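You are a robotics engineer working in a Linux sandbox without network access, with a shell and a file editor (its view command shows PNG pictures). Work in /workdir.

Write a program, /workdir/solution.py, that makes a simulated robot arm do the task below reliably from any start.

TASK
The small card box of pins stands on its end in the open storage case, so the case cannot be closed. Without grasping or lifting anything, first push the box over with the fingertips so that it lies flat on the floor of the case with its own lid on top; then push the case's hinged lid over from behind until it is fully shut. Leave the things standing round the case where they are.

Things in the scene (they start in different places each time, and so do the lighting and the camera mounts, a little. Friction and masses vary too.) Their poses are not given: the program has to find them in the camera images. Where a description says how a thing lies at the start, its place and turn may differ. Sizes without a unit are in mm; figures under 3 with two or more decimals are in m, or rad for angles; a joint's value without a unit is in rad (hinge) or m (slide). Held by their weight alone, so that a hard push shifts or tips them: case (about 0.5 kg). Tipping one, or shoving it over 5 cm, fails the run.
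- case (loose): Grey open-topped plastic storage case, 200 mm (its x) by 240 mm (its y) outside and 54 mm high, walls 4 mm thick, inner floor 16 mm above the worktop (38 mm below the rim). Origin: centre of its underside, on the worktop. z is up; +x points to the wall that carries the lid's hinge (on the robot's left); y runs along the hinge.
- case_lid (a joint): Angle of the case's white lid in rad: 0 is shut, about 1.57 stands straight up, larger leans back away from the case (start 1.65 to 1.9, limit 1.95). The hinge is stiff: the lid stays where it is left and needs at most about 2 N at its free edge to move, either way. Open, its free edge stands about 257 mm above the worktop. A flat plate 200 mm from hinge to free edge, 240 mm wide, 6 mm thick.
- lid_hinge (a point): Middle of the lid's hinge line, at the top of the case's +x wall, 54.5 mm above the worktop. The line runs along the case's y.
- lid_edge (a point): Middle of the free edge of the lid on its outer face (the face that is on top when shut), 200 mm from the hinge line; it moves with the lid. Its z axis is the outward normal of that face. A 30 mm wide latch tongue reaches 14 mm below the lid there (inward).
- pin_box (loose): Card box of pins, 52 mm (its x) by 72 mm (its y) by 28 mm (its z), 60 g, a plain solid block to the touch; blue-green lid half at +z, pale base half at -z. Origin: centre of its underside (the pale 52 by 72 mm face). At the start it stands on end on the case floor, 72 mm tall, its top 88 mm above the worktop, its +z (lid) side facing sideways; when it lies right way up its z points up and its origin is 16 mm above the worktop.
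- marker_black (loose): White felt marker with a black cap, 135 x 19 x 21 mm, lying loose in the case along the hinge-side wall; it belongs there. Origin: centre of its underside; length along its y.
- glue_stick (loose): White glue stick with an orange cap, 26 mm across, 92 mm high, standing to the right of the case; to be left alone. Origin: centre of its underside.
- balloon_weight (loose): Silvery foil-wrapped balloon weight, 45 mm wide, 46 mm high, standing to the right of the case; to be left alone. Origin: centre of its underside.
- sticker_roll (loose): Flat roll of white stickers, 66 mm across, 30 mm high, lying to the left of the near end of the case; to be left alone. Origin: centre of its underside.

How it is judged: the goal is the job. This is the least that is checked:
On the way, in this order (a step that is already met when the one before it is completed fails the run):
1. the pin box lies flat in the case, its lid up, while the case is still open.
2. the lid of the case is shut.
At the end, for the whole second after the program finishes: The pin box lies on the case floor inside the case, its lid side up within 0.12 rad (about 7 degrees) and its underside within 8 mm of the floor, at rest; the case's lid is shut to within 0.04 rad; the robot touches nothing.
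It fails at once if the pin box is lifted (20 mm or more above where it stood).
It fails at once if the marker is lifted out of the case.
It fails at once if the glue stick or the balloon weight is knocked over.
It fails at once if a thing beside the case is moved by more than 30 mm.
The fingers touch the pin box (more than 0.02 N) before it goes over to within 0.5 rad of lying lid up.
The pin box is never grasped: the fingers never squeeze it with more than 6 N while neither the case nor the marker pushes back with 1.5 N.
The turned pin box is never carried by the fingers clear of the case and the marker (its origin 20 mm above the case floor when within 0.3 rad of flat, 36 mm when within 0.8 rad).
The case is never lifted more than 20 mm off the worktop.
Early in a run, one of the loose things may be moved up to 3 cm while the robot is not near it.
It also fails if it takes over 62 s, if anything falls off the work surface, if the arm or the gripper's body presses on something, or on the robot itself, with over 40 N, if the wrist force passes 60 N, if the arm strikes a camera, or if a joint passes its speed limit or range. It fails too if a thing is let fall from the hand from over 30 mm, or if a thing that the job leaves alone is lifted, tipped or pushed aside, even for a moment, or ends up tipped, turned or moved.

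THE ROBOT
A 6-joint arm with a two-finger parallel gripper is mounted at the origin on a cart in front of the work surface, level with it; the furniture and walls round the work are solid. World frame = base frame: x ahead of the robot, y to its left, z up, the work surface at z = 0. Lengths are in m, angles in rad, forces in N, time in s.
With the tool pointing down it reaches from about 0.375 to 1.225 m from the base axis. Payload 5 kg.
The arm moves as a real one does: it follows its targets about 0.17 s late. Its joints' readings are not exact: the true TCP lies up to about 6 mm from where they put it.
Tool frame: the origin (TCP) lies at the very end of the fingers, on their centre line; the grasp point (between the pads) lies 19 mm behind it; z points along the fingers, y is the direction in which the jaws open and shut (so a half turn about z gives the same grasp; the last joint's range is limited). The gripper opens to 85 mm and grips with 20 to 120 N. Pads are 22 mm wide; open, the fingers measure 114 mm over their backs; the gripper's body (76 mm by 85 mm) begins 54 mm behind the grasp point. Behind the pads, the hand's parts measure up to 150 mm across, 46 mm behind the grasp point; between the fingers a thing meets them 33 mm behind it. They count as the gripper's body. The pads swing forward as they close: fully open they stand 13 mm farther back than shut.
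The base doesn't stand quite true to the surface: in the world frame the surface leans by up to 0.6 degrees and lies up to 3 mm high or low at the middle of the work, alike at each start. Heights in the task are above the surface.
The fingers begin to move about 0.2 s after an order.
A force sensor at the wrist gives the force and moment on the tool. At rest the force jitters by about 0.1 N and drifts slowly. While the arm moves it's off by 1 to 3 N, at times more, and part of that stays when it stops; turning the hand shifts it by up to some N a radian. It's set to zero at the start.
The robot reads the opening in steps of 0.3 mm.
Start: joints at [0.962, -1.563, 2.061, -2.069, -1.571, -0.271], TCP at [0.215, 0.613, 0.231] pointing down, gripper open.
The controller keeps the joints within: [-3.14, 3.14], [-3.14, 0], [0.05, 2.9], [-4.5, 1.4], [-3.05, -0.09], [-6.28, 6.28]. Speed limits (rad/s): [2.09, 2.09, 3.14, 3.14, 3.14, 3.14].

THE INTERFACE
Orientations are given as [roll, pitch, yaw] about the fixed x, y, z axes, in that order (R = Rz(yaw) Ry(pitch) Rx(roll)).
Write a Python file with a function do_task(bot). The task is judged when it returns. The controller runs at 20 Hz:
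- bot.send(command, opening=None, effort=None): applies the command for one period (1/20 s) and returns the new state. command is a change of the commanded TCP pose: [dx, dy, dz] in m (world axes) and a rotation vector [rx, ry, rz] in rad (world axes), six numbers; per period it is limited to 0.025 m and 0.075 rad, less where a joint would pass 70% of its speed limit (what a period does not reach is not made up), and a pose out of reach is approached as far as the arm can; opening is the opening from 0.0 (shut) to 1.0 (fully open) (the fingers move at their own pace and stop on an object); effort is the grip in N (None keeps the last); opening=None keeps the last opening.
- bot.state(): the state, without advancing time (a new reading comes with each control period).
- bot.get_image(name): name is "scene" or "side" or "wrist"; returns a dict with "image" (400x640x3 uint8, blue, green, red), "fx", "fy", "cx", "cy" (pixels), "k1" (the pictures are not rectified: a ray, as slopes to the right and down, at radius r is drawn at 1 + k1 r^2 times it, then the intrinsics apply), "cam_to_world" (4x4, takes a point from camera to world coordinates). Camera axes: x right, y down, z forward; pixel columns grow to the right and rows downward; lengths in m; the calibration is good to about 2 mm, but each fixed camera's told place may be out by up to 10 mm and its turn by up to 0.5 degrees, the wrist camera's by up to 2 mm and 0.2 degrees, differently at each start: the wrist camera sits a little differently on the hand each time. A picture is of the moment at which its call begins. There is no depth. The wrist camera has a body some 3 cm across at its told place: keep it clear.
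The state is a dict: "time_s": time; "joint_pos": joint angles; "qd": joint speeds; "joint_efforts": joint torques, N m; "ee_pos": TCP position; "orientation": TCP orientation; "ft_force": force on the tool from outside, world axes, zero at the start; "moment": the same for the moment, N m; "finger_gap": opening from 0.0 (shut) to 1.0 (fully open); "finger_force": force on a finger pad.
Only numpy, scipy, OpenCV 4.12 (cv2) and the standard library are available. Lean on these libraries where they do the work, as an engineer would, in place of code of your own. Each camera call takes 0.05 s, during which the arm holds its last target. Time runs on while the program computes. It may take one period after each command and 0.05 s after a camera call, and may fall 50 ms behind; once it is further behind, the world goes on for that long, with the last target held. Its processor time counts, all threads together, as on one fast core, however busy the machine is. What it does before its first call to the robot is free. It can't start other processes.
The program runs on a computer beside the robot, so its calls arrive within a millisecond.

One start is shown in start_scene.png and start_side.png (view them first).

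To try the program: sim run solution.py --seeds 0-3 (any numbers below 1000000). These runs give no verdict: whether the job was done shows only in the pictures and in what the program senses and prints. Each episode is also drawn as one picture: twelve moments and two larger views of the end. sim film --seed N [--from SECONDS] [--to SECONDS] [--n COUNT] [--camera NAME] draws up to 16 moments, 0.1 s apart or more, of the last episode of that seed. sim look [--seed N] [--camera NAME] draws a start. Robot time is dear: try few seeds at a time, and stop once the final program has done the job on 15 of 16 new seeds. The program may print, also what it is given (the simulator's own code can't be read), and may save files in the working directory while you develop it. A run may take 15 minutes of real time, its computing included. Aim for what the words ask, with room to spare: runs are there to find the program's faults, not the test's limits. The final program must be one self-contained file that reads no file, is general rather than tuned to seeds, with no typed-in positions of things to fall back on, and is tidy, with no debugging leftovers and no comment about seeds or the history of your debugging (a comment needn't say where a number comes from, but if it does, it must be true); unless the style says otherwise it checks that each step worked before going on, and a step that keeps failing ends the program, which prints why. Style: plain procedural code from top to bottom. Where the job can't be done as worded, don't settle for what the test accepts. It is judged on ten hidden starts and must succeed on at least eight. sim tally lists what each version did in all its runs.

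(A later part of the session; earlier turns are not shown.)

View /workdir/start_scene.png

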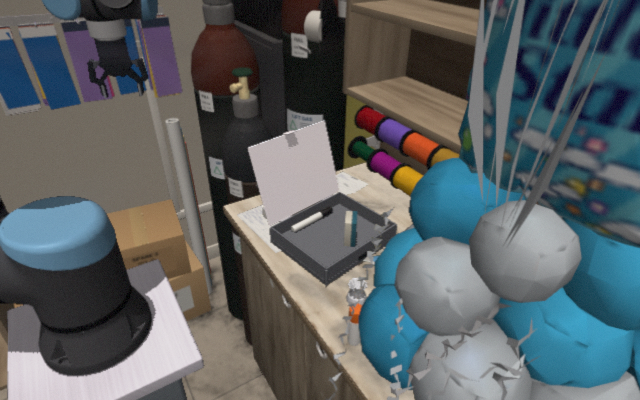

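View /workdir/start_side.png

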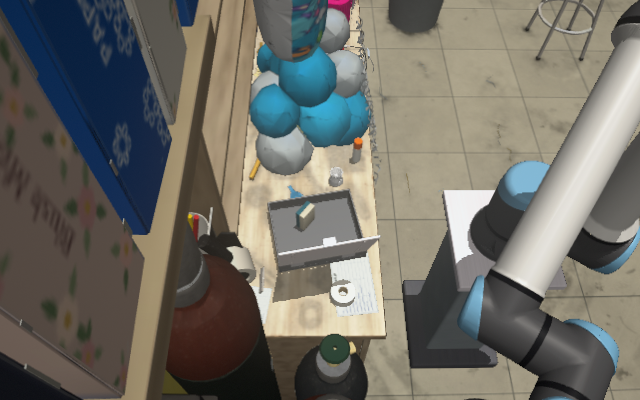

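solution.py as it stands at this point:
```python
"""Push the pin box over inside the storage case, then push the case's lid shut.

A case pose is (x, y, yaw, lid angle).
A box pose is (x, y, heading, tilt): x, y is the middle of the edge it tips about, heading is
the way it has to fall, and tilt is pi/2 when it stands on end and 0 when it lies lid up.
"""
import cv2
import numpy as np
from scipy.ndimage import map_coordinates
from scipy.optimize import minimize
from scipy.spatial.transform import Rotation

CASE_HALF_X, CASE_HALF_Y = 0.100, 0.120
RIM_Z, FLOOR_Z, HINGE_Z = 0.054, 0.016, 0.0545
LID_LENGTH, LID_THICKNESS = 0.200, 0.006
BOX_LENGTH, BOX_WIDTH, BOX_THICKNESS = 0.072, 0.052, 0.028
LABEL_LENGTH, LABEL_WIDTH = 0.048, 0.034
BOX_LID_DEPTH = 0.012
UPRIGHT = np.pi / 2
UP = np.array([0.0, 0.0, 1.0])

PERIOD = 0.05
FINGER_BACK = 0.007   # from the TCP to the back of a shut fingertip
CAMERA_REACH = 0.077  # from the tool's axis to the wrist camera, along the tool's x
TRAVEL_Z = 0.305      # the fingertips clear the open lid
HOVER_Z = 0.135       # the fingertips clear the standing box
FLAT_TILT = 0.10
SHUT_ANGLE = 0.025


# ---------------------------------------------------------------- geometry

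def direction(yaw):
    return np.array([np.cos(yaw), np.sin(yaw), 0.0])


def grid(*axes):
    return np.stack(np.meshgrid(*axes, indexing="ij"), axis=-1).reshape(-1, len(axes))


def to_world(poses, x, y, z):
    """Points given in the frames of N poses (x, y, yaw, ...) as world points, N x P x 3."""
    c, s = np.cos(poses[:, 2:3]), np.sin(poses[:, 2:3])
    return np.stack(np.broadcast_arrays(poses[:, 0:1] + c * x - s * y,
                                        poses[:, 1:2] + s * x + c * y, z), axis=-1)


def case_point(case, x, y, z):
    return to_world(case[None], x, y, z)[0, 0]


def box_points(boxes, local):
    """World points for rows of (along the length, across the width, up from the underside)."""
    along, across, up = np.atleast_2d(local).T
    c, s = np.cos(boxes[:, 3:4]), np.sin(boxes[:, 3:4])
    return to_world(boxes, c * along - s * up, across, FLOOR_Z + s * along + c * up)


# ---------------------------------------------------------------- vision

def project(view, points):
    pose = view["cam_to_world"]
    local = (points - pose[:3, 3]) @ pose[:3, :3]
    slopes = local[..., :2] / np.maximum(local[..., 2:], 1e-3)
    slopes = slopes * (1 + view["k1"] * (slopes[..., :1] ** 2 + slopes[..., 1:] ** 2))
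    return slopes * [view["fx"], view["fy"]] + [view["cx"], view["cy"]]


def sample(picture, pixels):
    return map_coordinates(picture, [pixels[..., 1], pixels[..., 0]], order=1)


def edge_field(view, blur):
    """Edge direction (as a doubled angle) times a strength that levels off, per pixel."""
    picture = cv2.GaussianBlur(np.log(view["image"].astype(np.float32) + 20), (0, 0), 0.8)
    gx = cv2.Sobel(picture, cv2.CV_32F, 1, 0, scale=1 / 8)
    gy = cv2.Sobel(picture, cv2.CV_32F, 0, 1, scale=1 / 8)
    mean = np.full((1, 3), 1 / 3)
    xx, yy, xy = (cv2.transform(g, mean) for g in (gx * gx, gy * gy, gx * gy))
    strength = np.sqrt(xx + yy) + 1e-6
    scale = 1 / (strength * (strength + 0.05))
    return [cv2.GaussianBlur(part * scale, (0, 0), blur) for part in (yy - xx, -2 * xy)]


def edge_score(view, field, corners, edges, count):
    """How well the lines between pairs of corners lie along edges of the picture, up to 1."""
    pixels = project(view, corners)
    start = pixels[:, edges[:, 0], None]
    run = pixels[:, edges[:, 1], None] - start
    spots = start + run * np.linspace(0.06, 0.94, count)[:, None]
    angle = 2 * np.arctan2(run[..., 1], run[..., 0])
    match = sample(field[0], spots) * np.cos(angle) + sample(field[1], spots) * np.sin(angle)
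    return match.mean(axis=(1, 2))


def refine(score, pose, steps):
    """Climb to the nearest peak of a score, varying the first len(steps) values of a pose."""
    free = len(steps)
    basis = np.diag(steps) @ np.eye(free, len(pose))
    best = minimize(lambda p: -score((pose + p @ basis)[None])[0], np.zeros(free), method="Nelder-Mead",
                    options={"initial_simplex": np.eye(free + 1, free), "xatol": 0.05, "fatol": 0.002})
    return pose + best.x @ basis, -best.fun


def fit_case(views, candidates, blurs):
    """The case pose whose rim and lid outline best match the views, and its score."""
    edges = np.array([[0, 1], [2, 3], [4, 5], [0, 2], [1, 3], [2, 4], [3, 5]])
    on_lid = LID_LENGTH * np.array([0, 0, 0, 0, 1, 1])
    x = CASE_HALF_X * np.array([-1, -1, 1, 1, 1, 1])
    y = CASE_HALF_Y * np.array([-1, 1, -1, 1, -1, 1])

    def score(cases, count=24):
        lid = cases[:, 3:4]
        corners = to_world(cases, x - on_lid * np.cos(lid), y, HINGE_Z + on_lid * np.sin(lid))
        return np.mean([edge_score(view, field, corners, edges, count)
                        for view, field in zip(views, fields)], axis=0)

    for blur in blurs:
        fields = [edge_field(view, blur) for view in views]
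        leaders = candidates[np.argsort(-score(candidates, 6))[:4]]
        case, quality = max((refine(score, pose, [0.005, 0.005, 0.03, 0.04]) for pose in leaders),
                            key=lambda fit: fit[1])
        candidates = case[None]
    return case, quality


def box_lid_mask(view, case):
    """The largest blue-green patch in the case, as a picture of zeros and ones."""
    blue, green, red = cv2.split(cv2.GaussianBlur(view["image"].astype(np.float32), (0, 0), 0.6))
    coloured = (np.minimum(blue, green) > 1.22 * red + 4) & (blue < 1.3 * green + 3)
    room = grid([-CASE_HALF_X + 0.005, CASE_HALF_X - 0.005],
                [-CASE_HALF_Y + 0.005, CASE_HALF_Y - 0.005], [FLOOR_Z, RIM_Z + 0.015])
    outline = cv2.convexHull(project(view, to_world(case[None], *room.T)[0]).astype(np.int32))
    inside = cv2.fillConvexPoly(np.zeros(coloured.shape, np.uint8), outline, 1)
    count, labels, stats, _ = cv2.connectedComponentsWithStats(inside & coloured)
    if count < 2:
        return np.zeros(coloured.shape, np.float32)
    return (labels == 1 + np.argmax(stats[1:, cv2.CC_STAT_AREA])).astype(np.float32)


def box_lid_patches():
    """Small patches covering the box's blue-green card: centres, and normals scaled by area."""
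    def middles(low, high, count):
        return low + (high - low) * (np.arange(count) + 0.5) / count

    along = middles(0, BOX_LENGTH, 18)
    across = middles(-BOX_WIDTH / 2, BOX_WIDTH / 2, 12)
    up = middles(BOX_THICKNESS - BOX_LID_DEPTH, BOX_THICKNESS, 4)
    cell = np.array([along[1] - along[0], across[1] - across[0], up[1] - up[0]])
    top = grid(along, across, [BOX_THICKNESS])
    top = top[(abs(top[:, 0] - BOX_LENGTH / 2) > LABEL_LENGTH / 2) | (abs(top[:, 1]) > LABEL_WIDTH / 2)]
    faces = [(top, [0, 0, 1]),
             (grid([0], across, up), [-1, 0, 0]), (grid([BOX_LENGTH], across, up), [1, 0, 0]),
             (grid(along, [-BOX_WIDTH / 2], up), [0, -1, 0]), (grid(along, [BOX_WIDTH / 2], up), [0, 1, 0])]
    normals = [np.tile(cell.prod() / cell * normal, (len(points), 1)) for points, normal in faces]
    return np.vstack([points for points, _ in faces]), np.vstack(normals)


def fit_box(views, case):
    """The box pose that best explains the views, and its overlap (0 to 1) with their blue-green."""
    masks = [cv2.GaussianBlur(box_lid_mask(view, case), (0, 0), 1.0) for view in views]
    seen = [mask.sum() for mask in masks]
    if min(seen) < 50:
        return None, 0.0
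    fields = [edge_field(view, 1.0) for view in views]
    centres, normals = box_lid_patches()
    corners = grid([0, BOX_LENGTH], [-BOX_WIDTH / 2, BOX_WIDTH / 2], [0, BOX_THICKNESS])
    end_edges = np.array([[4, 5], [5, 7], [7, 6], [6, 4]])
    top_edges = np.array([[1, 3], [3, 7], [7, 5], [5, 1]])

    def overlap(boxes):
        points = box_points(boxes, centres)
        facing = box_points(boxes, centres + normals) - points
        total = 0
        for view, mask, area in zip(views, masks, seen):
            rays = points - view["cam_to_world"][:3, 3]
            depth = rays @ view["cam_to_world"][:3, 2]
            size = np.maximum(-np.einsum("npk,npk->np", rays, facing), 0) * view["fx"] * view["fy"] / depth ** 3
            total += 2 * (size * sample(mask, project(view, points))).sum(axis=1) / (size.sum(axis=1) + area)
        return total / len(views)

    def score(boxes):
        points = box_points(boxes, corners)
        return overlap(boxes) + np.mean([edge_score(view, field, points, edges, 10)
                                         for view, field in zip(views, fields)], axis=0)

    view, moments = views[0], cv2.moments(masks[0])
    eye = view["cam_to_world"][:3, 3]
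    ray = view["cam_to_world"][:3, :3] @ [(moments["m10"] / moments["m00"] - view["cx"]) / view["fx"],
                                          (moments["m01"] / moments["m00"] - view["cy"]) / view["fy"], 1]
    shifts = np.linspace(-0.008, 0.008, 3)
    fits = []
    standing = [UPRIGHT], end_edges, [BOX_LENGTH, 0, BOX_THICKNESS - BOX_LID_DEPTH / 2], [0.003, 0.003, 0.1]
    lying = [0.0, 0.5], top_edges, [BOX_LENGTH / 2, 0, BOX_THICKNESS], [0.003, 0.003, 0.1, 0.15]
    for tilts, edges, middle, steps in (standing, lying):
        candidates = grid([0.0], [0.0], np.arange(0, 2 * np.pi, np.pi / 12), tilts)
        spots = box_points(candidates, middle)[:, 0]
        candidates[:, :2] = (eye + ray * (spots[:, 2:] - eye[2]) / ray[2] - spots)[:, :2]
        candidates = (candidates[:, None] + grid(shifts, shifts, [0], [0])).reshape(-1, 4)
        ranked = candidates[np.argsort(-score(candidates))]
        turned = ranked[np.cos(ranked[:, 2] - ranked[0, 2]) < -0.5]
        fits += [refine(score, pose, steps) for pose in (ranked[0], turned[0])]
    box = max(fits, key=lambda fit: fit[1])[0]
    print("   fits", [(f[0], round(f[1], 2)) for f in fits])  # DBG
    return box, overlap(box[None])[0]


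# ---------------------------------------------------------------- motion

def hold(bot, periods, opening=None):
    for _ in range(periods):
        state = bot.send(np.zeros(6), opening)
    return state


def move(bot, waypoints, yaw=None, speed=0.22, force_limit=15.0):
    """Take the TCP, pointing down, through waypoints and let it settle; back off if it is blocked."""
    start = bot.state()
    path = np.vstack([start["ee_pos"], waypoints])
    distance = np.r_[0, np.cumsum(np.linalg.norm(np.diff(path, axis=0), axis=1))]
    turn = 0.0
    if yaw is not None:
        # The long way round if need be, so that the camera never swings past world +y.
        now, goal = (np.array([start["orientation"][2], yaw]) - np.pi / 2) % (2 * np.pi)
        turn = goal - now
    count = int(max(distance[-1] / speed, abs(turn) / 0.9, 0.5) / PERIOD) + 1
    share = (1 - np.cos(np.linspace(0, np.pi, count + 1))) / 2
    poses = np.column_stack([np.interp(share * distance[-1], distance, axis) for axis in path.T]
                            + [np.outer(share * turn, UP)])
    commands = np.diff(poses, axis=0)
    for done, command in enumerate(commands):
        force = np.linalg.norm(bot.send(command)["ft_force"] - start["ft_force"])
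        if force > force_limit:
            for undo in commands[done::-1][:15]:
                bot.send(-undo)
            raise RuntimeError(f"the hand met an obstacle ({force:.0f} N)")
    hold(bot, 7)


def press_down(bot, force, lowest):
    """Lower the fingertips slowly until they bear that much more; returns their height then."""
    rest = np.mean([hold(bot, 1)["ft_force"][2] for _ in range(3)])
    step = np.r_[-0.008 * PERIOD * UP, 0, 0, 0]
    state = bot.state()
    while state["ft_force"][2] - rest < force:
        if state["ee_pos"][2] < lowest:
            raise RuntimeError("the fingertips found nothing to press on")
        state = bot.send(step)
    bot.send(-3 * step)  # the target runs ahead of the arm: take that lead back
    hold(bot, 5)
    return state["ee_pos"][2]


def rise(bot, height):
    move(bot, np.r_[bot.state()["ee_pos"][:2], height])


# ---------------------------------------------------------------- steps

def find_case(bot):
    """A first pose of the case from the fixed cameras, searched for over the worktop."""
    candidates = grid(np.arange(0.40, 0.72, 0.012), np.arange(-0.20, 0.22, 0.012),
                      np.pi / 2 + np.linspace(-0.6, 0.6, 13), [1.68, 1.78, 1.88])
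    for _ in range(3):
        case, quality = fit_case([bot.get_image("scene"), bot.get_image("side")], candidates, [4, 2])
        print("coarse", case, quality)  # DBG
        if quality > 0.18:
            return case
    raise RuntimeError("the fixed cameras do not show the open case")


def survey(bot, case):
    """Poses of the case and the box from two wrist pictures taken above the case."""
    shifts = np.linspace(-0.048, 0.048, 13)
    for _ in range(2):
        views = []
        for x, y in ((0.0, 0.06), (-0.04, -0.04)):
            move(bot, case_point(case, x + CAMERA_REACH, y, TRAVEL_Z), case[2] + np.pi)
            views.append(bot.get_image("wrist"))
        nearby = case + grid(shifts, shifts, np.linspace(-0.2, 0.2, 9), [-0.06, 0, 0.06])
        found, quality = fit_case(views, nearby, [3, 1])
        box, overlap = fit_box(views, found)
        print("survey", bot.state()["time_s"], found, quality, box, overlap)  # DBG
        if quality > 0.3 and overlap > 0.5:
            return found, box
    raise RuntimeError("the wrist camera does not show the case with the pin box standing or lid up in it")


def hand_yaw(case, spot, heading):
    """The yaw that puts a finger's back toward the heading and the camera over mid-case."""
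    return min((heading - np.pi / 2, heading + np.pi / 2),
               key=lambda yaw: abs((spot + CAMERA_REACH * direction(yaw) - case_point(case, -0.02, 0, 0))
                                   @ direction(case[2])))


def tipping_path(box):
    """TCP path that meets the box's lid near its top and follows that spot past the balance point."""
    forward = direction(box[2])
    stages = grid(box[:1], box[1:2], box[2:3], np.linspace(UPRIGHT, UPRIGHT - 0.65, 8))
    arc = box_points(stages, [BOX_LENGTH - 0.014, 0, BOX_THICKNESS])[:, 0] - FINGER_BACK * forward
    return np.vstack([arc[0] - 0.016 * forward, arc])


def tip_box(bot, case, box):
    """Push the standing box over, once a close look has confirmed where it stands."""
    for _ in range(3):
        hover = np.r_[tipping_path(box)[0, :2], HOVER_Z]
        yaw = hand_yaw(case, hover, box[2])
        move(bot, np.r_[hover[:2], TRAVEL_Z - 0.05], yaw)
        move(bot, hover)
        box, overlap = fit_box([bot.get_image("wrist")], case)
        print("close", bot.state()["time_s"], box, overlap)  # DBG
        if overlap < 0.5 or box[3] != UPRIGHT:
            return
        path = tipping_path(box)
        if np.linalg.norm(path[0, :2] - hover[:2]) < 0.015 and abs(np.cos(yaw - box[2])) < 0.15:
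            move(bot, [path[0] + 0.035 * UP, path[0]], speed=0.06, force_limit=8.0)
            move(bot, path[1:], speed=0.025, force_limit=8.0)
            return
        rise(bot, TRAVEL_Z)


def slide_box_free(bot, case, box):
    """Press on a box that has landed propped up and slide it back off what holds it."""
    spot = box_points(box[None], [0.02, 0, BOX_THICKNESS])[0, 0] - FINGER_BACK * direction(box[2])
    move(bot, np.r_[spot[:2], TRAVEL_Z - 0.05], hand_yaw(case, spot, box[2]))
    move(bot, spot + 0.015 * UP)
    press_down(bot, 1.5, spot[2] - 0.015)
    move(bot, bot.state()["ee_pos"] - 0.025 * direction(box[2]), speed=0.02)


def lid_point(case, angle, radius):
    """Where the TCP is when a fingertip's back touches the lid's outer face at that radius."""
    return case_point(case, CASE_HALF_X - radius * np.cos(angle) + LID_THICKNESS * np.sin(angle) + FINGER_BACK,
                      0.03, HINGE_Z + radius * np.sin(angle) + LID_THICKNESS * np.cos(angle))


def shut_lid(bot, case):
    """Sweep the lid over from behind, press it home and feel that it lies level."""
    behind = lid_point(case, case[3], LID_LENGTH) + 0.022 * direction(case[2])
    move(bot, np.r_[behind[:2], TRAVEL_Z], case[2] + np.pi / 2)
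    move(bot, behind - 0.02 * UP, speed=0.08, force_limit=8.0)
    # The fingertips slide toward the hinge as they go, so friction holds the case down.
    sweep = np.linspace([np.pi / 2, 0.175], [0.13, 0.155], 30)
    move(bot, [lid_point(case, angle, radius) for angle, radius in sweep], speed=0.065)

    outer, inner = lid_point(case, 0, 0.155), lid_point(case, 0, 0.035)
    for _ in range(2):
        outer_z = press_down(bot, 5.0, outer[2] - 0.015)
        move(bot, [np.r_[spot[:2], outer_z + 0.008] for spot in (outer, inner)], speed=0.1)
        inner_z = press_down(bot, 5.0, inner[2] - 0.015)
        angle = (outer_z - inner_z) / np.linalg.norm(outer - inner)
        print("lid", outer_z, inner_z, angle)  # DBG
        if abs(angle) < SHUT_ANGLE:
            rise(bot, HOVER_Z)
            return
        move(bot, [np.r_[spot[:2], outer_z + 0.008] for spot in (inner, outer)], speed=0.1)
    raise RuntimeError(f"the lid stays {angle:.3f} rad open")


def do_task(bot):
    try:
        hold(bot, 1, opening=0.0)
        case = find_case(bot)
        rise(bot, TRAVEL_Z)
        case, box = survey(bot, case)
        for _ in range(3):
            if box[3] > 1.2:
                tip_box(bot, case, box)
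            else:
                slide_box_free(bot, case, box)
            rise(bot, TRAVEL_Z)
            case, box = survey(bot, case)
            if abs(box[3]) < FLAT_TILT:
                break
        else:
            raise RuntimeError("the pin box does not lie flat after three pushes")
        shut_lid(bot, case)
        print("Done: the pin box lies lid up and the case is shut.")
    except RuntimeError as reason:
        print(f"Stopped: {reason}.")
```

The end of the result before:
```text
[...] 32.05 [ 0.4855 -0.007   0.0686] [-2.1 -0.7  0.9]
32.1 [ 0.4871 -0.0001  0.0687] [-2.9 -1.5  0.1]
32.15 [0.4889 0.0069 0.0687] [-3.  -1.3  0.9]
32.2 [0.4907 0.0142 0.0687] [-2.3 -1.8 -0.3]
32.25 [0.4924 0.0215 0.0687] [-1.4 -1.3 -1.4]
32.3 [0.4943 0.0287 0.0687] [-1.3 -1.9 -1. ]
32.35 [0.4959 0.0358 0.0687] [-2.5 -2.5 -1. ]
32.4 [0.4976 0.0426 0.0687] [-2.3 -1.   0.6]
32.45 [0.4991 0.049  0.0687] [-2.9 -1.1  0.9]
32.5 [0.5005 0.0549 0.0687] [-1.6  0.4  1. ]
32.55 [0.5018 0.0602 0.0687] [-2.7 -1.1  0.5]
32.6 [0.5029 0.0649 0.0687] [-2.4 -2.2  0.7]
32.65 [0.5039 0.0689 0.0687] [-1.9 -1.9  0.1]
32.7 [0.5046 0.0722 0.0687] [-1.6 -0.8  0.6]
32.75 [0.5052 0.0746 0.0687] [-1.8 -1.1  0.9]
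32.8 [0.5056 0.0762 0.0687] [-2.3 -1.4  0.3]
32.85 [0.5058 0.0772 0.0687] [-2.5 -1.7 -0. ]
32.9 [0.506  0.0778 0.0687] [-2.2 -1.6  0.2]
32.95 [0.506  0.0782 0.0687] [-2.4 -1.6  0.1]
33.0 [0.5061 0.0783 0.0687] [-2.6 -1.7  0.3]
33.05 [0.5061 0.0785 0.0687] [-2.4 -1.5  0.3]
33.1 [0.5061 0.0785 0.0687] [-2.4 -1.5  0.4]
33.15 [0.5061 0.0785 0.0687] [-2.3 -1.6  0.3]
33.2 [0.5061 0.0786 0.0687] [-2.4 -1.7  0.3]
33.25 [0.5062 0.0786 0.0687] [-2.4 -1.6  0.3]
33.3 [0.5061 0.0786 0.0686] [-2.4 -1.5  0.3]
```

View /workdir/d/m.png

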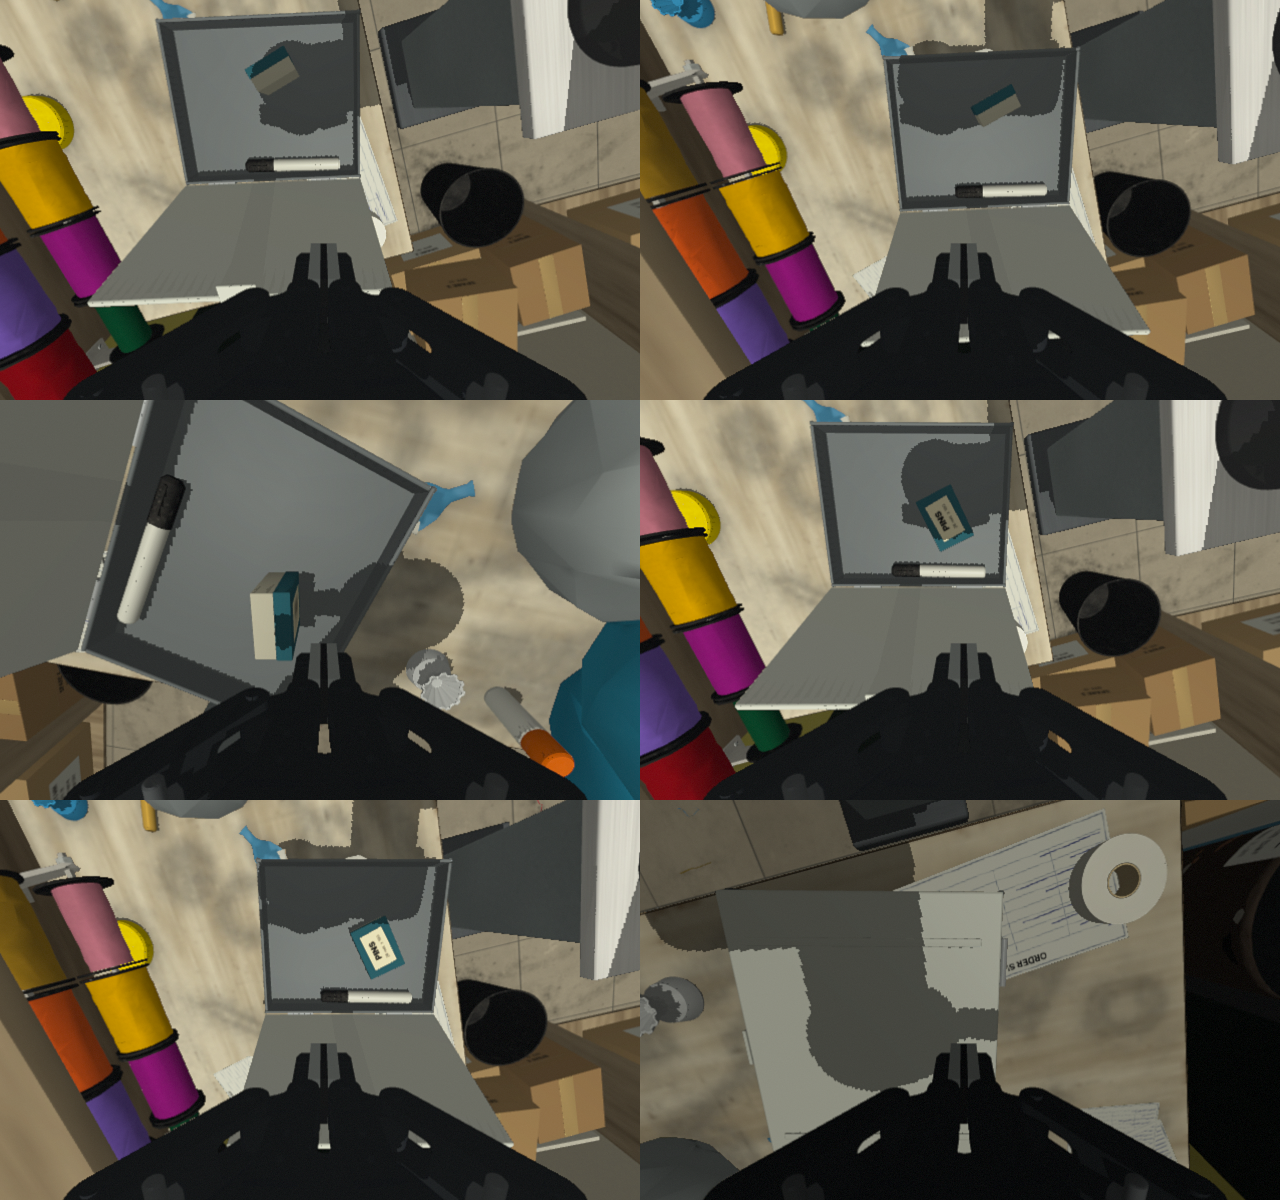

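```bash
cd /workdir; python3 - <<'E'
s=open('solution.py').read()
def R(a,b):
    global s
    assert a in s,a
    s=s.replace(a,b)
R('''A case pose is (x, y, yaw, lid angle).
A box pose is (x, y, heading, tilt): x, y is the middle of the edge it tips about, heading is
the way it has to fall, and tilt is pi/2 when it stands on end and 0 when it lies lid up.''',
'''A case pose is (x, y, yaw, lid angle, worktop height).
A box pose is (x, y, heading, tilt, worktop height): x, y is the middle of the edge it tips about,
heading is the way it has to fall, and tilt is pi/2 when it stands on end, 0 when it lies lid up.''')
R("s * x + c * y, z), axis","s * x + c * y, poses[:, 4:5] + z), axis")
R("[0.005, 0.005, 0.03, 0.04]) for","steps) for")
R("    for blur in blurs:\n","    steps = [0.005, 0.005, 0.03, 0.04, 0.005]\n    for blur in blurs:\n")
R("np.pi / 12), tilts)","np.pi / 12), tilts, case[4:])")
R("grid(shifts, shifts, [0], [0])).reshape(-1, 4)","grid(shifts, shifts, [0], [0], [0])).reshape(-1, 5)")
R("[1.68, 1.78, 1.88])","[1.68, 1.78, 1.88], [0])")
R("            return case\n","            return np.r_[case[:4], 0]  # their calibration is too rough to give the height\n")
R("[-0.06, 0, 0.06])","[-0.06, 0, 0.06], [0])")
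R("UPRIGHT - 0.65, 8))","UPRIGHT - 0.65, 8), box[4:])")
R("-0.008 * PERIOD","-0.004 * PERIOD")
R("yaw = hand_yaw(case, hover, box[2])","yaw = hand_yaw(case, path.mean(axis=0), box[2])")
R("        hover = np.r_[tipping_path(box)[0, :2], HOVER_Z]","        path = tipping_path(box)\n        hover = np.r_[path[0, :2], HOVER_Z]")
R("[0.13, 0.155]","[0.08, 0.155]")
R("press_down(bot, 5.0","press_down(bot, 4.0")
R("outer_z + 0.008","outer_z + 0.005")
open('solution.py','w').write(s)
E
cat solution.py wrap.txt > dev.py; sim run dev.py --seeds 1-4
```

```text
seed 1: ran (45.81 s, 1.81 s of it while the program computed)
  peaks (forces smoothed over 0.04 s; joint_speed as a share of its limit): {'wrist_N': 6.92, 'joint_speed': 0.46}
  printed:
    coarse [ 0.543 -0.048  1.782  1.896 -0.004] 0.43967287199152094
       fits [(array([ 0.562, -0.083,  1.61 ,  1.571, -0.009]), 1.34), (array([ 0.564, -0.127,  4.76 ,  1.571, -0.009]), 1.04), (array([ 0.589, -0.109,  3.177,  0.509, -0.009]), 0.35), (array([ 0.532, -0.112,  0.077,  0.115, -0.009]), 0.33)]
    survey 6.2167 [ 0.55  -0.05   1.798  1.879 -0.009] 0.4896565139010185 [ 0.562 -0.083  1.61   1.571 -0.009] 0.8568473421220877
       fits [(array([ 0.561, -0.083,  1.619,  1.571, -0.009]), 1.21), (array([ 0.563, -0.127,  4.754,  1.571, -0.009]), 1.17), (array([ 0.574, -0.141,  1.62 ,  0.087, -0.009]), 0.42), (array([ 0.571, -0.072,  4.742,  0.039, -0.009]), 0.42)]
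    close 9.5583 [ 0.561 -0.083  1.619  1.571 -0.009] 0.8407122256323457
       fits [(array([ 0.568, -0.051,  0.069,  1.571, -0.009]), 0.67), (array([ 0.54 , -0.044,  3.219,  1.571, -0.009]), 0.44), (array([ 0.558, -0.012,  4.754,  0.115, -0.009]), 1.41), (array([ 0.561, -0.076,  1.617,  0.154, -0.009]), 1.43)]
    survey 18.9167 [ 0.55  -0.05   1.799  1.875 -0.009] 0.4849017009597518 [ 0.561 -0.076  1.617  0.154 -0.009] 0.8638178007331316
       fits [(array([ 0.569, -0.065,  0.047,  1.571, -0.009]), 0.63), (array([ 0.541, -0.066,  3.209,  1.571, -0.009]), 0.43), (array([ 0.56 , -0.037,  4.746,  0.139, -0.009]), 1.41), (array([ 0.562, -0.102,  1.611,  0.143, -0.009]), 1.41)]
    survey 32.0667 [ 0.55  -0.05   1.799  1.876 -0.009] 0.483825447761853 [ 0.56  -0.037  4.746  0.139 -0.009] 0.864313637217353
       fits [(array([ 0.568, -0.052,  0.062,  1.571, -0.009]), 0.66), (array([ 0.541, -0.044,  3.215,  1.571, -0.009]), 0.44), (array([ 0.559, -0.012,  4.756,  0.11 , -0.009]), 1.41), (array([ 0.562, -0.076,  1.621,  0.167, -0.009]), 1.43)]
    survey 44.3583 [ 0.55  -0.05   1.799  1.875 -0.009] 0.48508211714163507 [ 0.562 -0.076  1.621  0.167 -0.009] 0.8628175764194808
    Stopped: the pin box does not lie flat after three pushes.
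    log 74788
seed 2: ran (37.43 s, 1.27 s of it while the program computed)
  peaks (forces smoothed over 0.04 s; joint_speed as a share of its limit): {'wrist_N': 12.44, 'joint_speed': 0.51}
  printed:
    coarse [ 0.52   0.029  1.371  1.734 -0.011] 0.3667771513343172
       fits [(array([ 0.505, -0.014,  0.478,  1.571, -0.004]), 1.41), (array([ 0.466, -0.034,  3.623,  1.571, -0.004]), 1.06), (array([ 0.513, -0.037,  2.031,  0.514, -0.004]), 0.53), (array([ 0.482,  0.014,  5.257, -0.104, -0.004]), 0.47)]
    survey 6.625 [ 0.522  0.011  1.366  1.74  -0.004] 0.6056282247162511 [ 0.505 -0.014  0.478  1.571 -0.004] 0.924045662677041
       fits [(array([ 0.507, -0.017,  0.476,  1.571, -0.004]), 1.51), (array([ 0.468, -0.038,  3.629,  1.571, -0.004]), 1.19), (array([ 0.467, -0.024,  5.494,  0.5  , -0.004]), 0.5), (array([ 0.484, -0.052,  2.064,  0.516, -0.004]), 0.54)]
    close 10.7667 [ 0.507 -0.017  0.476  1.571 -0.004] 0.9435519079805773
       fits [(array([ 0.539, -0.006,  5.239,  1.571, -0.005]), 0.62), (array([ 0.53 ,  0.009,  2.076,  1.571, -0.005]), 0.65), (array([ 0.508, -0.013,  0.477,  0.052, -0.005]), 1.46), (array([ 0.57 ,  0.019,  3.618,  0.031, -0.005]), 1.46)]
    survey 20.725 [ 0.522  0.011  1.366  1.738 -0.005] 0.5777394213651539 [ 0.508 -0.013  0.477  0.052 -0.005] 0.9067066396528187
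    lid 0.06127739453395446 0.061083489567534774 0.0016158747201640753
    Done: the pin box lies lid up and the case is shut.
    log 50966
seed 3: ran (50.66 s, 1.91 s of it while the program computed)
  peaks (forces smoothed over 0.04 s; joint_speed as a share of its limit): {'wrist_N': 8.31, 'joint_speed': 0.42}
  printed:
    coarse [ 0.579 -0.027  1.618  1.889 -0.006] 0.4223372604050585
       fits [(array([ 0.592, -0.069,  0.931,  1.571, -0.009]), 1.39), (array([ 0.566, -0.104,  4.072,  1.571, -0.009]), 1.06), (array([ 0.586, -0.088,  0.909,  1.31 , -0.009]), 0.95), (array([ 0.617, -0.091,  2.526,  0.218, -0.009]), 0.61)]
    survey 6.4417 [ 0.587 -0.029  1.612  1.855 -0.009] 0.5274487344866613 [ 0.592 -0.069  0.931  1.571 -0.009] 0.9011484850300342
       fits [(array([ 0.592, -0.067,  0.935,  1.571, -0.009]), 1.33), (array([ 0.567, -0.103,  4.087,  1.571, -0.009]), 1.12), (array([ 0.598, -0.125,  2.09 ,  0.008, -0.009]), 0.43), (array([ 0.562, -0.062,  5.237, -0.014, -0.009]), 0.43)]
    close 10.375 [ 0.592 -0.067  0.935  1.571 -0.009] 0.9413838372415594
       fits [(array([ 0.619, -0.044,  5.685,  1.571, -0.008]), 0.7), (array([ 0.604, -0.033,  2.524,  1.571, -0.008]), 0.65), (array([ 0.598, -0.06 ,  0.946,  0.143, -0.008]), 1.56), (array([ 0.637, -0.006,  4.079,  0.077, -0.008]), 1.52)]
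    survey 20.275 [ 0.587 -0.029  1.613  1.854 -0.008] 0.5274053558837379 [ 0.598 -0.06   0.946  0.143 -0.008] 0.8917271426672344
       fits [(array([ 0.605, -0.062,  5.678,  1.571, -0.008]), 0.69), (array([ 0.59 , -0.052,  2.527,  1.571, -0.008]), 0.66), (array([ 0.623, -0.027,  4.072,  0.097, -0.008]), 1.54), (array([ 0.583, -0.08 ,  0.938,  0.127, -0.008]), 1.55)]
    survey 34.75 [ 0.587 -0.028  1.613  1.852 -0.008] 0.5263566784368435 [ 0.583 -0.08   0.938  0.127 -0.008] 0.8893256612790408
       fits [(array([ 0.592, -0.081,  5.675,  1.571, -0.008]), 0.67), (array([ 0.577, -0.069,  2.531,  1.571, -0.008]), 0.65), (array([ 0.568, -0.101,  0.932,  0.104, -0.008]), 1.55), (array([ 0.608, -0.048,  4.068,  0.122, -0.008]), 1.57)]
    survey 49.2083 [ 0.587 -0.029  1.612  1.856 -0.008] 0.5257588628397105 [ 0.608 -0.048  4.068  0.122 -0.008] 0.8969627460816427
    Stopped: the pin box does not lie flat after three pushes.
    log 61841
seed 4: ran (46.1 s, 1.9 s of it while the program computed)
  peaks (forces smoothed over 0.04 s; joint_speed as a share of its limit): {'wrist_N': 9.1, 'joint_speed': 0.52}
  printed:
    coarse [ 0.502  0.036  1.357  1.781 -0.006] 0.4682657238934182
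       fits [(array([ 0.514, -0.003,  0.711,  1.571, -0.013]), 1.34), (array([ 0.481, -0.032,  3.85 ,  1.571, -0.013]), 1.07), (array([ 0.535, -0.031,  2.331,  0.158, -0.013]), 0.59), (array([ 0.489,  0.017,  5.47 , -0.021, -0.013]), 0.56)]
    survey 6.7083 [ 0.514  0.027  1.367  1.765 -0.013] 0.5784744587927827 [ 0.514 -0.003  0.711  1.571 -0.013] 0.892983068619078
       fits [(array([ 0.516, -0.002,  0.709,  1.571, -0.013]), 1.4), (array([ 0.482, -0.031,  3.848,  1.571, -0.013]), 1.13), (array([ 0.508, -0.063,  1.872,  0.006, -0.013]), 0.44), (array([ 0.492,  0.009,  4.957, -0.076, -0.013]), 0.46)]
    close 10.5917 [ 0.516 -0.002  0.709  1.571 -0.013] 0.9334675397187593
       fits [(array([ 0.552,  0.022,  5.455,  1.571, -0.013]), 0.66), (array([ 0.531,  0.039,  2.283,  1.571, -0.013]), 0.44), (array([ 0.573,  0.05 ,  3.863,  0.082, -0.013]), 1.46), (array([ 0.523,  0.007,  0.722,  0.167, -0.013]), 1.51)]
    survey 20.4667 [ 0.514  0.027  1.366  1.765 -0.013] 0.5591438640189301 [ 0.523  0.007  0.722  0.167 -0.013] 0.8913181726588956
       fits [(array([ 0.535,  0.006,  5.46 ,  1.571, -0.011]), 0.65), (array([ 0.522,  0.02 ,  2.321,  1.571, -0.011]), 0.66), (array([ 0.554,  0.033,  3.858,  0.089, -0.011]), 1.48), (array([ 0.504, -0.011,  0.725,  0.127, -0.011]), 1.5)]
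    survey 31.0583 [ 0.514  0.027  1.367  1.769 -0.011] 0.5570216459853047 [ 0.504 -0.011  0.725  0.127 -0.011] 0.8963653568845056
       fits [(array([ 0.518, -0.009,  5.459,  1.571, -0.012]), 0.63), (array([ 0.493,  0.006,  2.296,  1.571, -0.012]), 0.47), (array([ 0.485, -0.027,  0.721,  0.118, -0.012]), 1.5), (array([ 0.535,  0.016,  3.857,  0.121, -0.012]), 1.5)]
    survey 44.65 [ 0.514  0.027  1.367  1.763 -0.012] 0.5592470114298574 [ 0.535  0.016  3.857  0.121 -0.012] 0.8909825185717672
    Stopped: the pin box does not lie flat after three pushes.
    log 67970
seed 1 drawn, picture: /workdir/pics/film_12_1.png
seed 2 drawn, picture: /workdir/pics/film_12_2.png
seed 3 drawn, picture: /workdir/pics/film_12_3.png
seed 4 drawn, picture: /workdir/pics/film_12_4.png
4 run
```

```bash
cd /workdir; cat > t3.py <<'E'
import pickle
from solution import *
np.set_printoptions(precision=4,suppress=True,linewidth=200)
def draw(v,case,box,k=3):
    im=cv2.resize(v['image'],None,fx=k,fy=k,interpolation=cv2.INTER_CUBIC)
    on=.2*np.array([0,0,0,0,1,1]);x=.1*np.array([-1,-1,1,1,1,1]);y=.12*np.array([-1,1,-1,1,-1,1])
    P=project(v,to_world(case[None],x-on*np.cos(case[3]),y,HINGE_Z+on*np.sin(case[3]))[0])*k+(k-1)/2
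    for a,b in [[0, 1], [2, 3], [4, 5], [0, 2], [1, 3], [2, 4], [3, 5]]: cv2.line(im,tuple(P[a].round().astype(int)),tuple(P[b].round().astype(int)),(0,0,255))
    P=project(v,box_points(box[None],grid([0,.072],[-.026,.026],[0,.028]))[0])*k+(k-1)/2
    for a,b in [[5,7],[1,3],[3,7],[5,1]]: cv2.line(im,tuple(P[a].round().astype(int)),tuple(P[b].round().astype(int)),(255,0,255))
    return im
I=[]
for k in (74788,67970):
    W=[v for t,n,v in pickle.load(open(f'd/r_{k}.pkl','rb'))[1] if n=='wrist'][3:5]
    c0={74788:[.55,-.05,1.8,1.88,0],67970:[.514,.027,1.367,1.77,0]}[k]
    c,q=fit_case(W,np.array([c0]),[3,1]);b,_=fit_box(W,c);print(c,b)
    I.append(np.hstack([draw(W[0],c,b)[:1000,250:1200],draw(W[1],c,b)[:1000,600:1550]]))
cv2.imwrite('d/m.png',np.vstack(I))
E
python3 t3.py; mkdir -p d/old; cp d/r_*.pkl d/old/
```

View /workdir/d/m.png

```text
   fits [(array([ 0.5679, -0.0514,  0.0733,  1.5708, -0.0092]), np.float64(0.67)), (array([ 0.5398, -0.0442,  3.2183,  1.5708, -0.0092]), np.float64(0.44)), (array([ 0.5586, -0.0115,  4.7508,  0.1089, -0.0092]), np.float64(1.41)), (array([ 0.5612, -0.0764,  1.6168,  0.1574, -0.0092]), np.float64(1.43))]
[ 0.5501 -0.05    1.7985  1.875  -0.0092] [ 0.5612 -0.0764  1.6168  0.1574 -0.0092]
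   fits [(array([ 0.5521,  0.0216,  5.4547,  1.5708, -0.0126]), np.float64(0.67)), (array([ 0.5311,  0.0391,  2.2818,  1.5708, -0.0126]), np.float64(0.44)), (array([ 0.5728,  0.05  ,  3.8634,  0.078 , -0.0126]), np.float64(1.46)), (array([ 0.5234,  0.0066,  0.7235,  0.1688, -0.0126]), np.float64(1.51))]
[ 0.5136  0.0269  1.3667  1.7641 -0.0126] [ 0.5234  0.0066  0.7235  0.1688 -0.0126]
```

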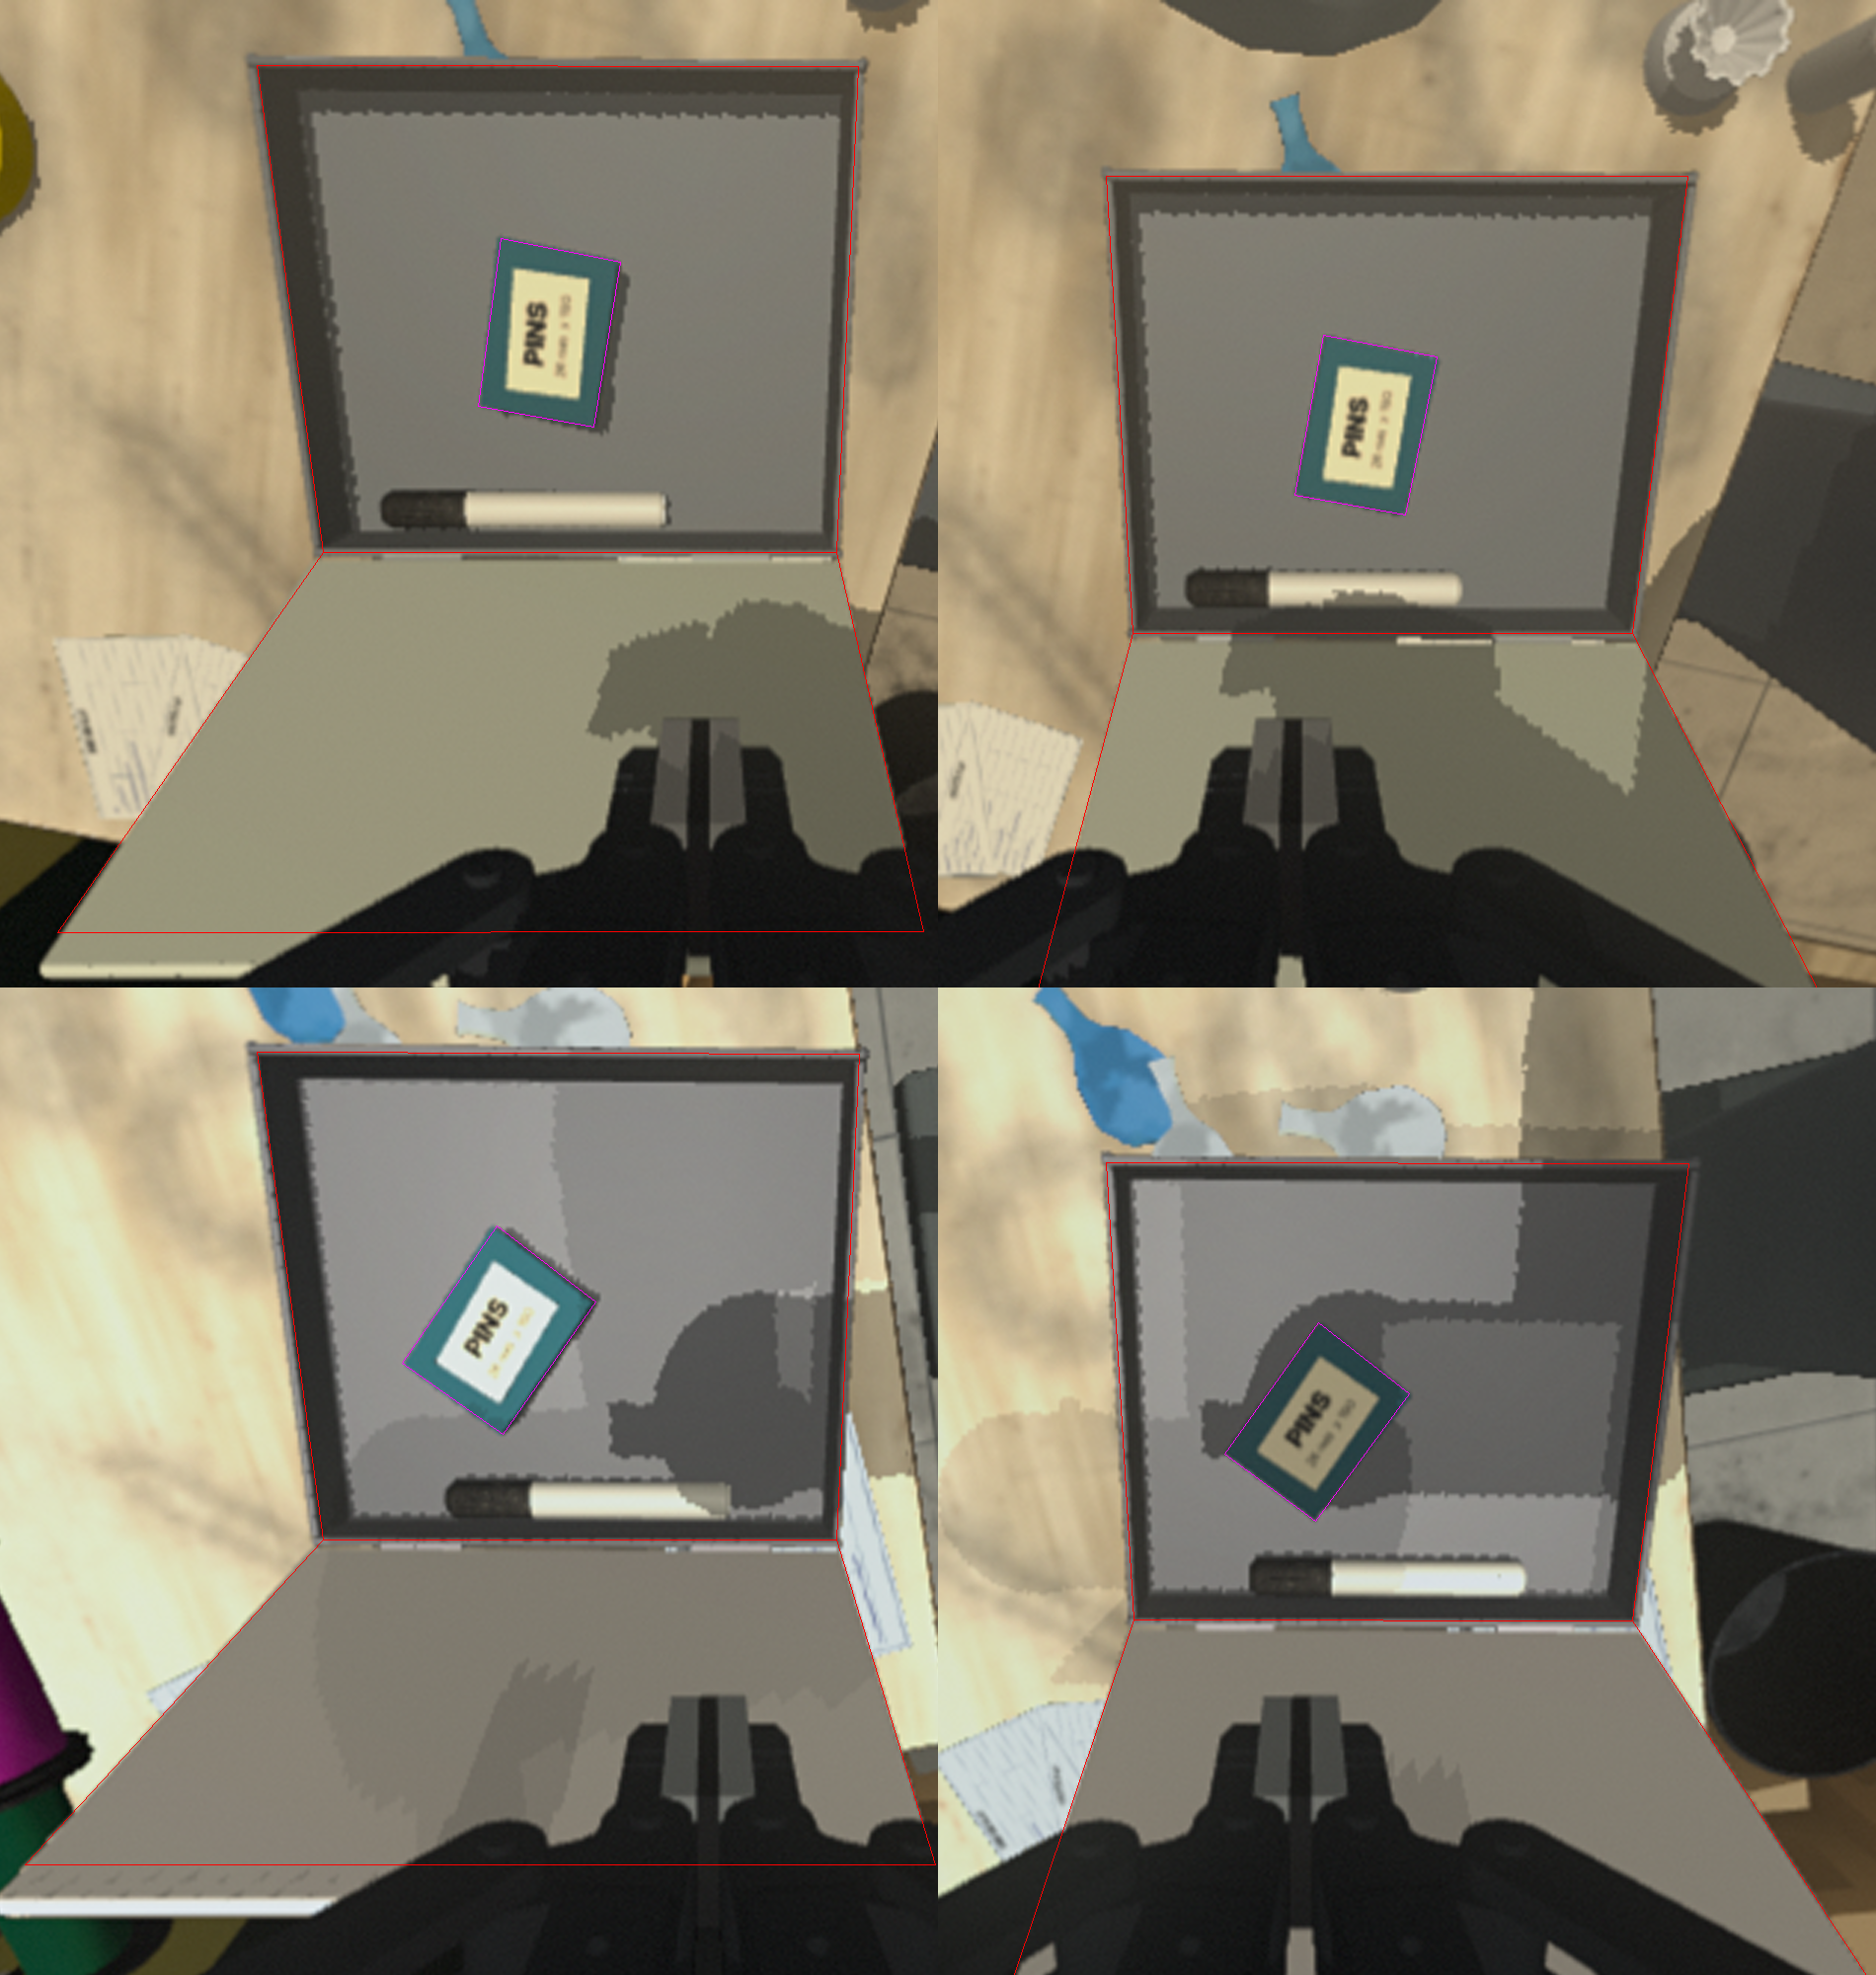

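```bash
cd /workdir; python3 - <<'E'
s=open('solution.py').read()
def R(a,b):
    global s
    assert a in s,a
    s=s.replace(a,b)
R("A case pose is (x, y, yaw, lid angle, worktop height).","A case pose is (x, y, yaw, lid angle).")
R('''A box pose is (x, y, heading, tilt, worktop height): x, y is the middle of the edge it tips about,
heading is the way it has to fall, and tilt is pi/2 when it stands on end, 0 when it lies lid up.''',
'''A box pose is (x, y, heading, tilt, z): x, y, z is the middle of the edge it tips about, heading is
the way it has to fall, and tilt is pi/2 when it stands on end and 0 when it lies lid up.''')
R("poses[:, 4:5] + z), axis","z), axis")
R("across, FLOOR_Z + s * along","across, boxes[:, 4:5] + s * along")
R("0.03, 0.04, 0.005]","0.03, 0.04]")
R("tilts, case[4:])","tilts, [FLOOR_Z])")
R("[1.68, 1.78, 1.88], [0])","[1.68, 1.78, 1.88])")
R("return np.r_[case[:4], 0]  # their calibration is too rough to give the height","return case")
R("[-0.06, 0, 0.06], [0])","[-0.06, 0, 0.06])")
R('''varying the first len(steps) values of a pose."""
    free = len(steps)
    basis = np.diag(steps) @ np.eye(free, len(pose))
''','''varying the values of a pose whose step is not zero."""
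    basis = np.diag(steps)[np.flatnonzero(steps)]
    free = len(basis)
''')
R('''    standing = [UPRIGHT], end_edges, [BOX_LENGTH, 0, BOX_THICKNESS - BOX_LID_DEPTH / 2], [0.003, 0.003, 0.1]
    lying = [0.0, 0.5], top_edges, [BOX_LENGTH / 2, 0, BOX_THICKNESS], [0.003, 0.003, 0.1, 0.15]
    for tilts, edges, middle, steps in (standing, lying):
''','''    standing = [UPRIGHT], 0.0, end_edges, [BOX_LENGTH, 0, BOX_THICKNESS - BOX_LID_DEPTH / 2]
    lying = [0.0, 0.5], 0.15, top_edges, [BOX_LENGTH / 2, 0, BOX_THICKNESS]
    for tilts, tilt_step, edges, middle in (standing, lying):
        steps = [0.003, 0.003, 0.1, tilt_step, 0.005 if len(views) > 1 else 0.0]  # height needs parallax
''')
R("LABEL_LENGTH, LABEL_WIDTH = 0.048, 0.034","LABEL_LENGTH, LABEL_WIDTH = 0.052, 0.034")
open('solution.py','w').write(s)
E
cat > t4.py <<'E'
import pickle,glob,solution
from solution import *
solution.print=lambda *a:None
np.set_printoptions(precision=3,suppress=True,linewidth=200)
sh=np.linspace(-0.048, 0.048, 13)
for f in sorted(glob.glob('d/old/r_*.pkl')):
    V=pickle.load(open(f,'rb'))[1]
    class B: get_image=lambda n:[v for t,m,v in V if m==n][0]
    c=find_case(B);print(f,c)
    W=[v for t,n,v in V[:-3] if n=='wrist' and v['cam_to_world'][2,3]>.4]
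    for i in range(0,len(W),2):
        c,q=fit_case(W[i:i+2],c+grid(sh,sh,np.linspace(-.2,.2,9),[-.06,0,.06]),[3,1]);print('  ',c,round(q,2),*fit_box(W[i:i+2],c))
E
python3 t4.py
```

```text
d/old/r_50966.pkl [0.518 0.032 1.361 1.737]
   [0.522 0.012 1.364 1.732] 0.56 [ 0.505 -0.014  0.479  1.571  0.013] 0.9258160682174237
   [0.522 0.011 1.367 1.731] 0.54 [ 0.506 -0.014  0.478 -0.044  0.015] 0.8999061512383599
d/old/r_56892.pkl [0.509 0.012 1.284 1.829]
   [0.518 0.001 1.329 1.81 ] 0.52 [ 0.493 -0.017  1.788  1.571  0.014] 0.9331652388523455
   [0.519 0.001 1.332 1.807] 0.51 [ 0.493 -0.016  1.786 -0.026  0.014] 0.8988674902410851
d/old/r_61841.pkl [ 0.578 -0.029  1.619  1.906]
   [ 0.587 -0.027  1.614  1.859] 0.5 [ 0.592 -0.068  0.926  1.571  0.016] 0.9240767077668404
   [ 0.587 -0.027  1.614  1.86 ] 0.49 [ 0.596 -0.063  0.944  0.023  0.013] 0.9033022556097543
   [ 0.587 -0.027  1.615  1.86 ] 0.49 [ 0.582 -0.082  0.939  0.045  0.011] 0.9034142382146889
   [ 0.587 -0.027  1.614  1.86 ] 0.48 [ 0.567 -0.103  0.933  0.014  0.013] 0.9075609649370544
d/old/r_67970.pkl [0.501 0.035 1.353 1.796]
   [0.514 0.03  1.364 1.759] 0.5 [ 0.513 -0.002  0.715  1.571  0.012] 0.9196224217154361
   [0.514 0.029 1.365 1.761] 0.48 [0.521 0.004 0.725 0.038 0.009] 0.8926521280350774
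   [0.514 0.03  1.365 1.761] 0.48 [ 0.556  0.035  3.86  -0.026  0.012] 0.8985703968574561
   [0.514 0.029 1.366 1.762] 0.48 [0.537 0.018 3.859 0.011 0.01 ] 0.9017717821552473
d/old/r_74788.pkl [ 0.541 -0.048  1.777  1.903]
   [ 0.55  -0.049  1.799  1.886] 0.45 [ 0.561 -0.082  1.612  1.571  0.015] 0.8717320294344661
   [ 0.55  -0.049  1.8    1.884] 0.43 [ 0.558 -0.009  4.756  0.026  0.013] 0.8948052242015714
   [ 0.55  -0.049  1.798  1.887] 0.43 [ 0.562 -0.107  1.61  -0.045  0.016] 0.8982352549555243
   [ 0.55  -0.049  1.798  1.886] 0.43 [ 0.562 -0.081  1.617 -0.02   0.015] 0.8932063512564796
```

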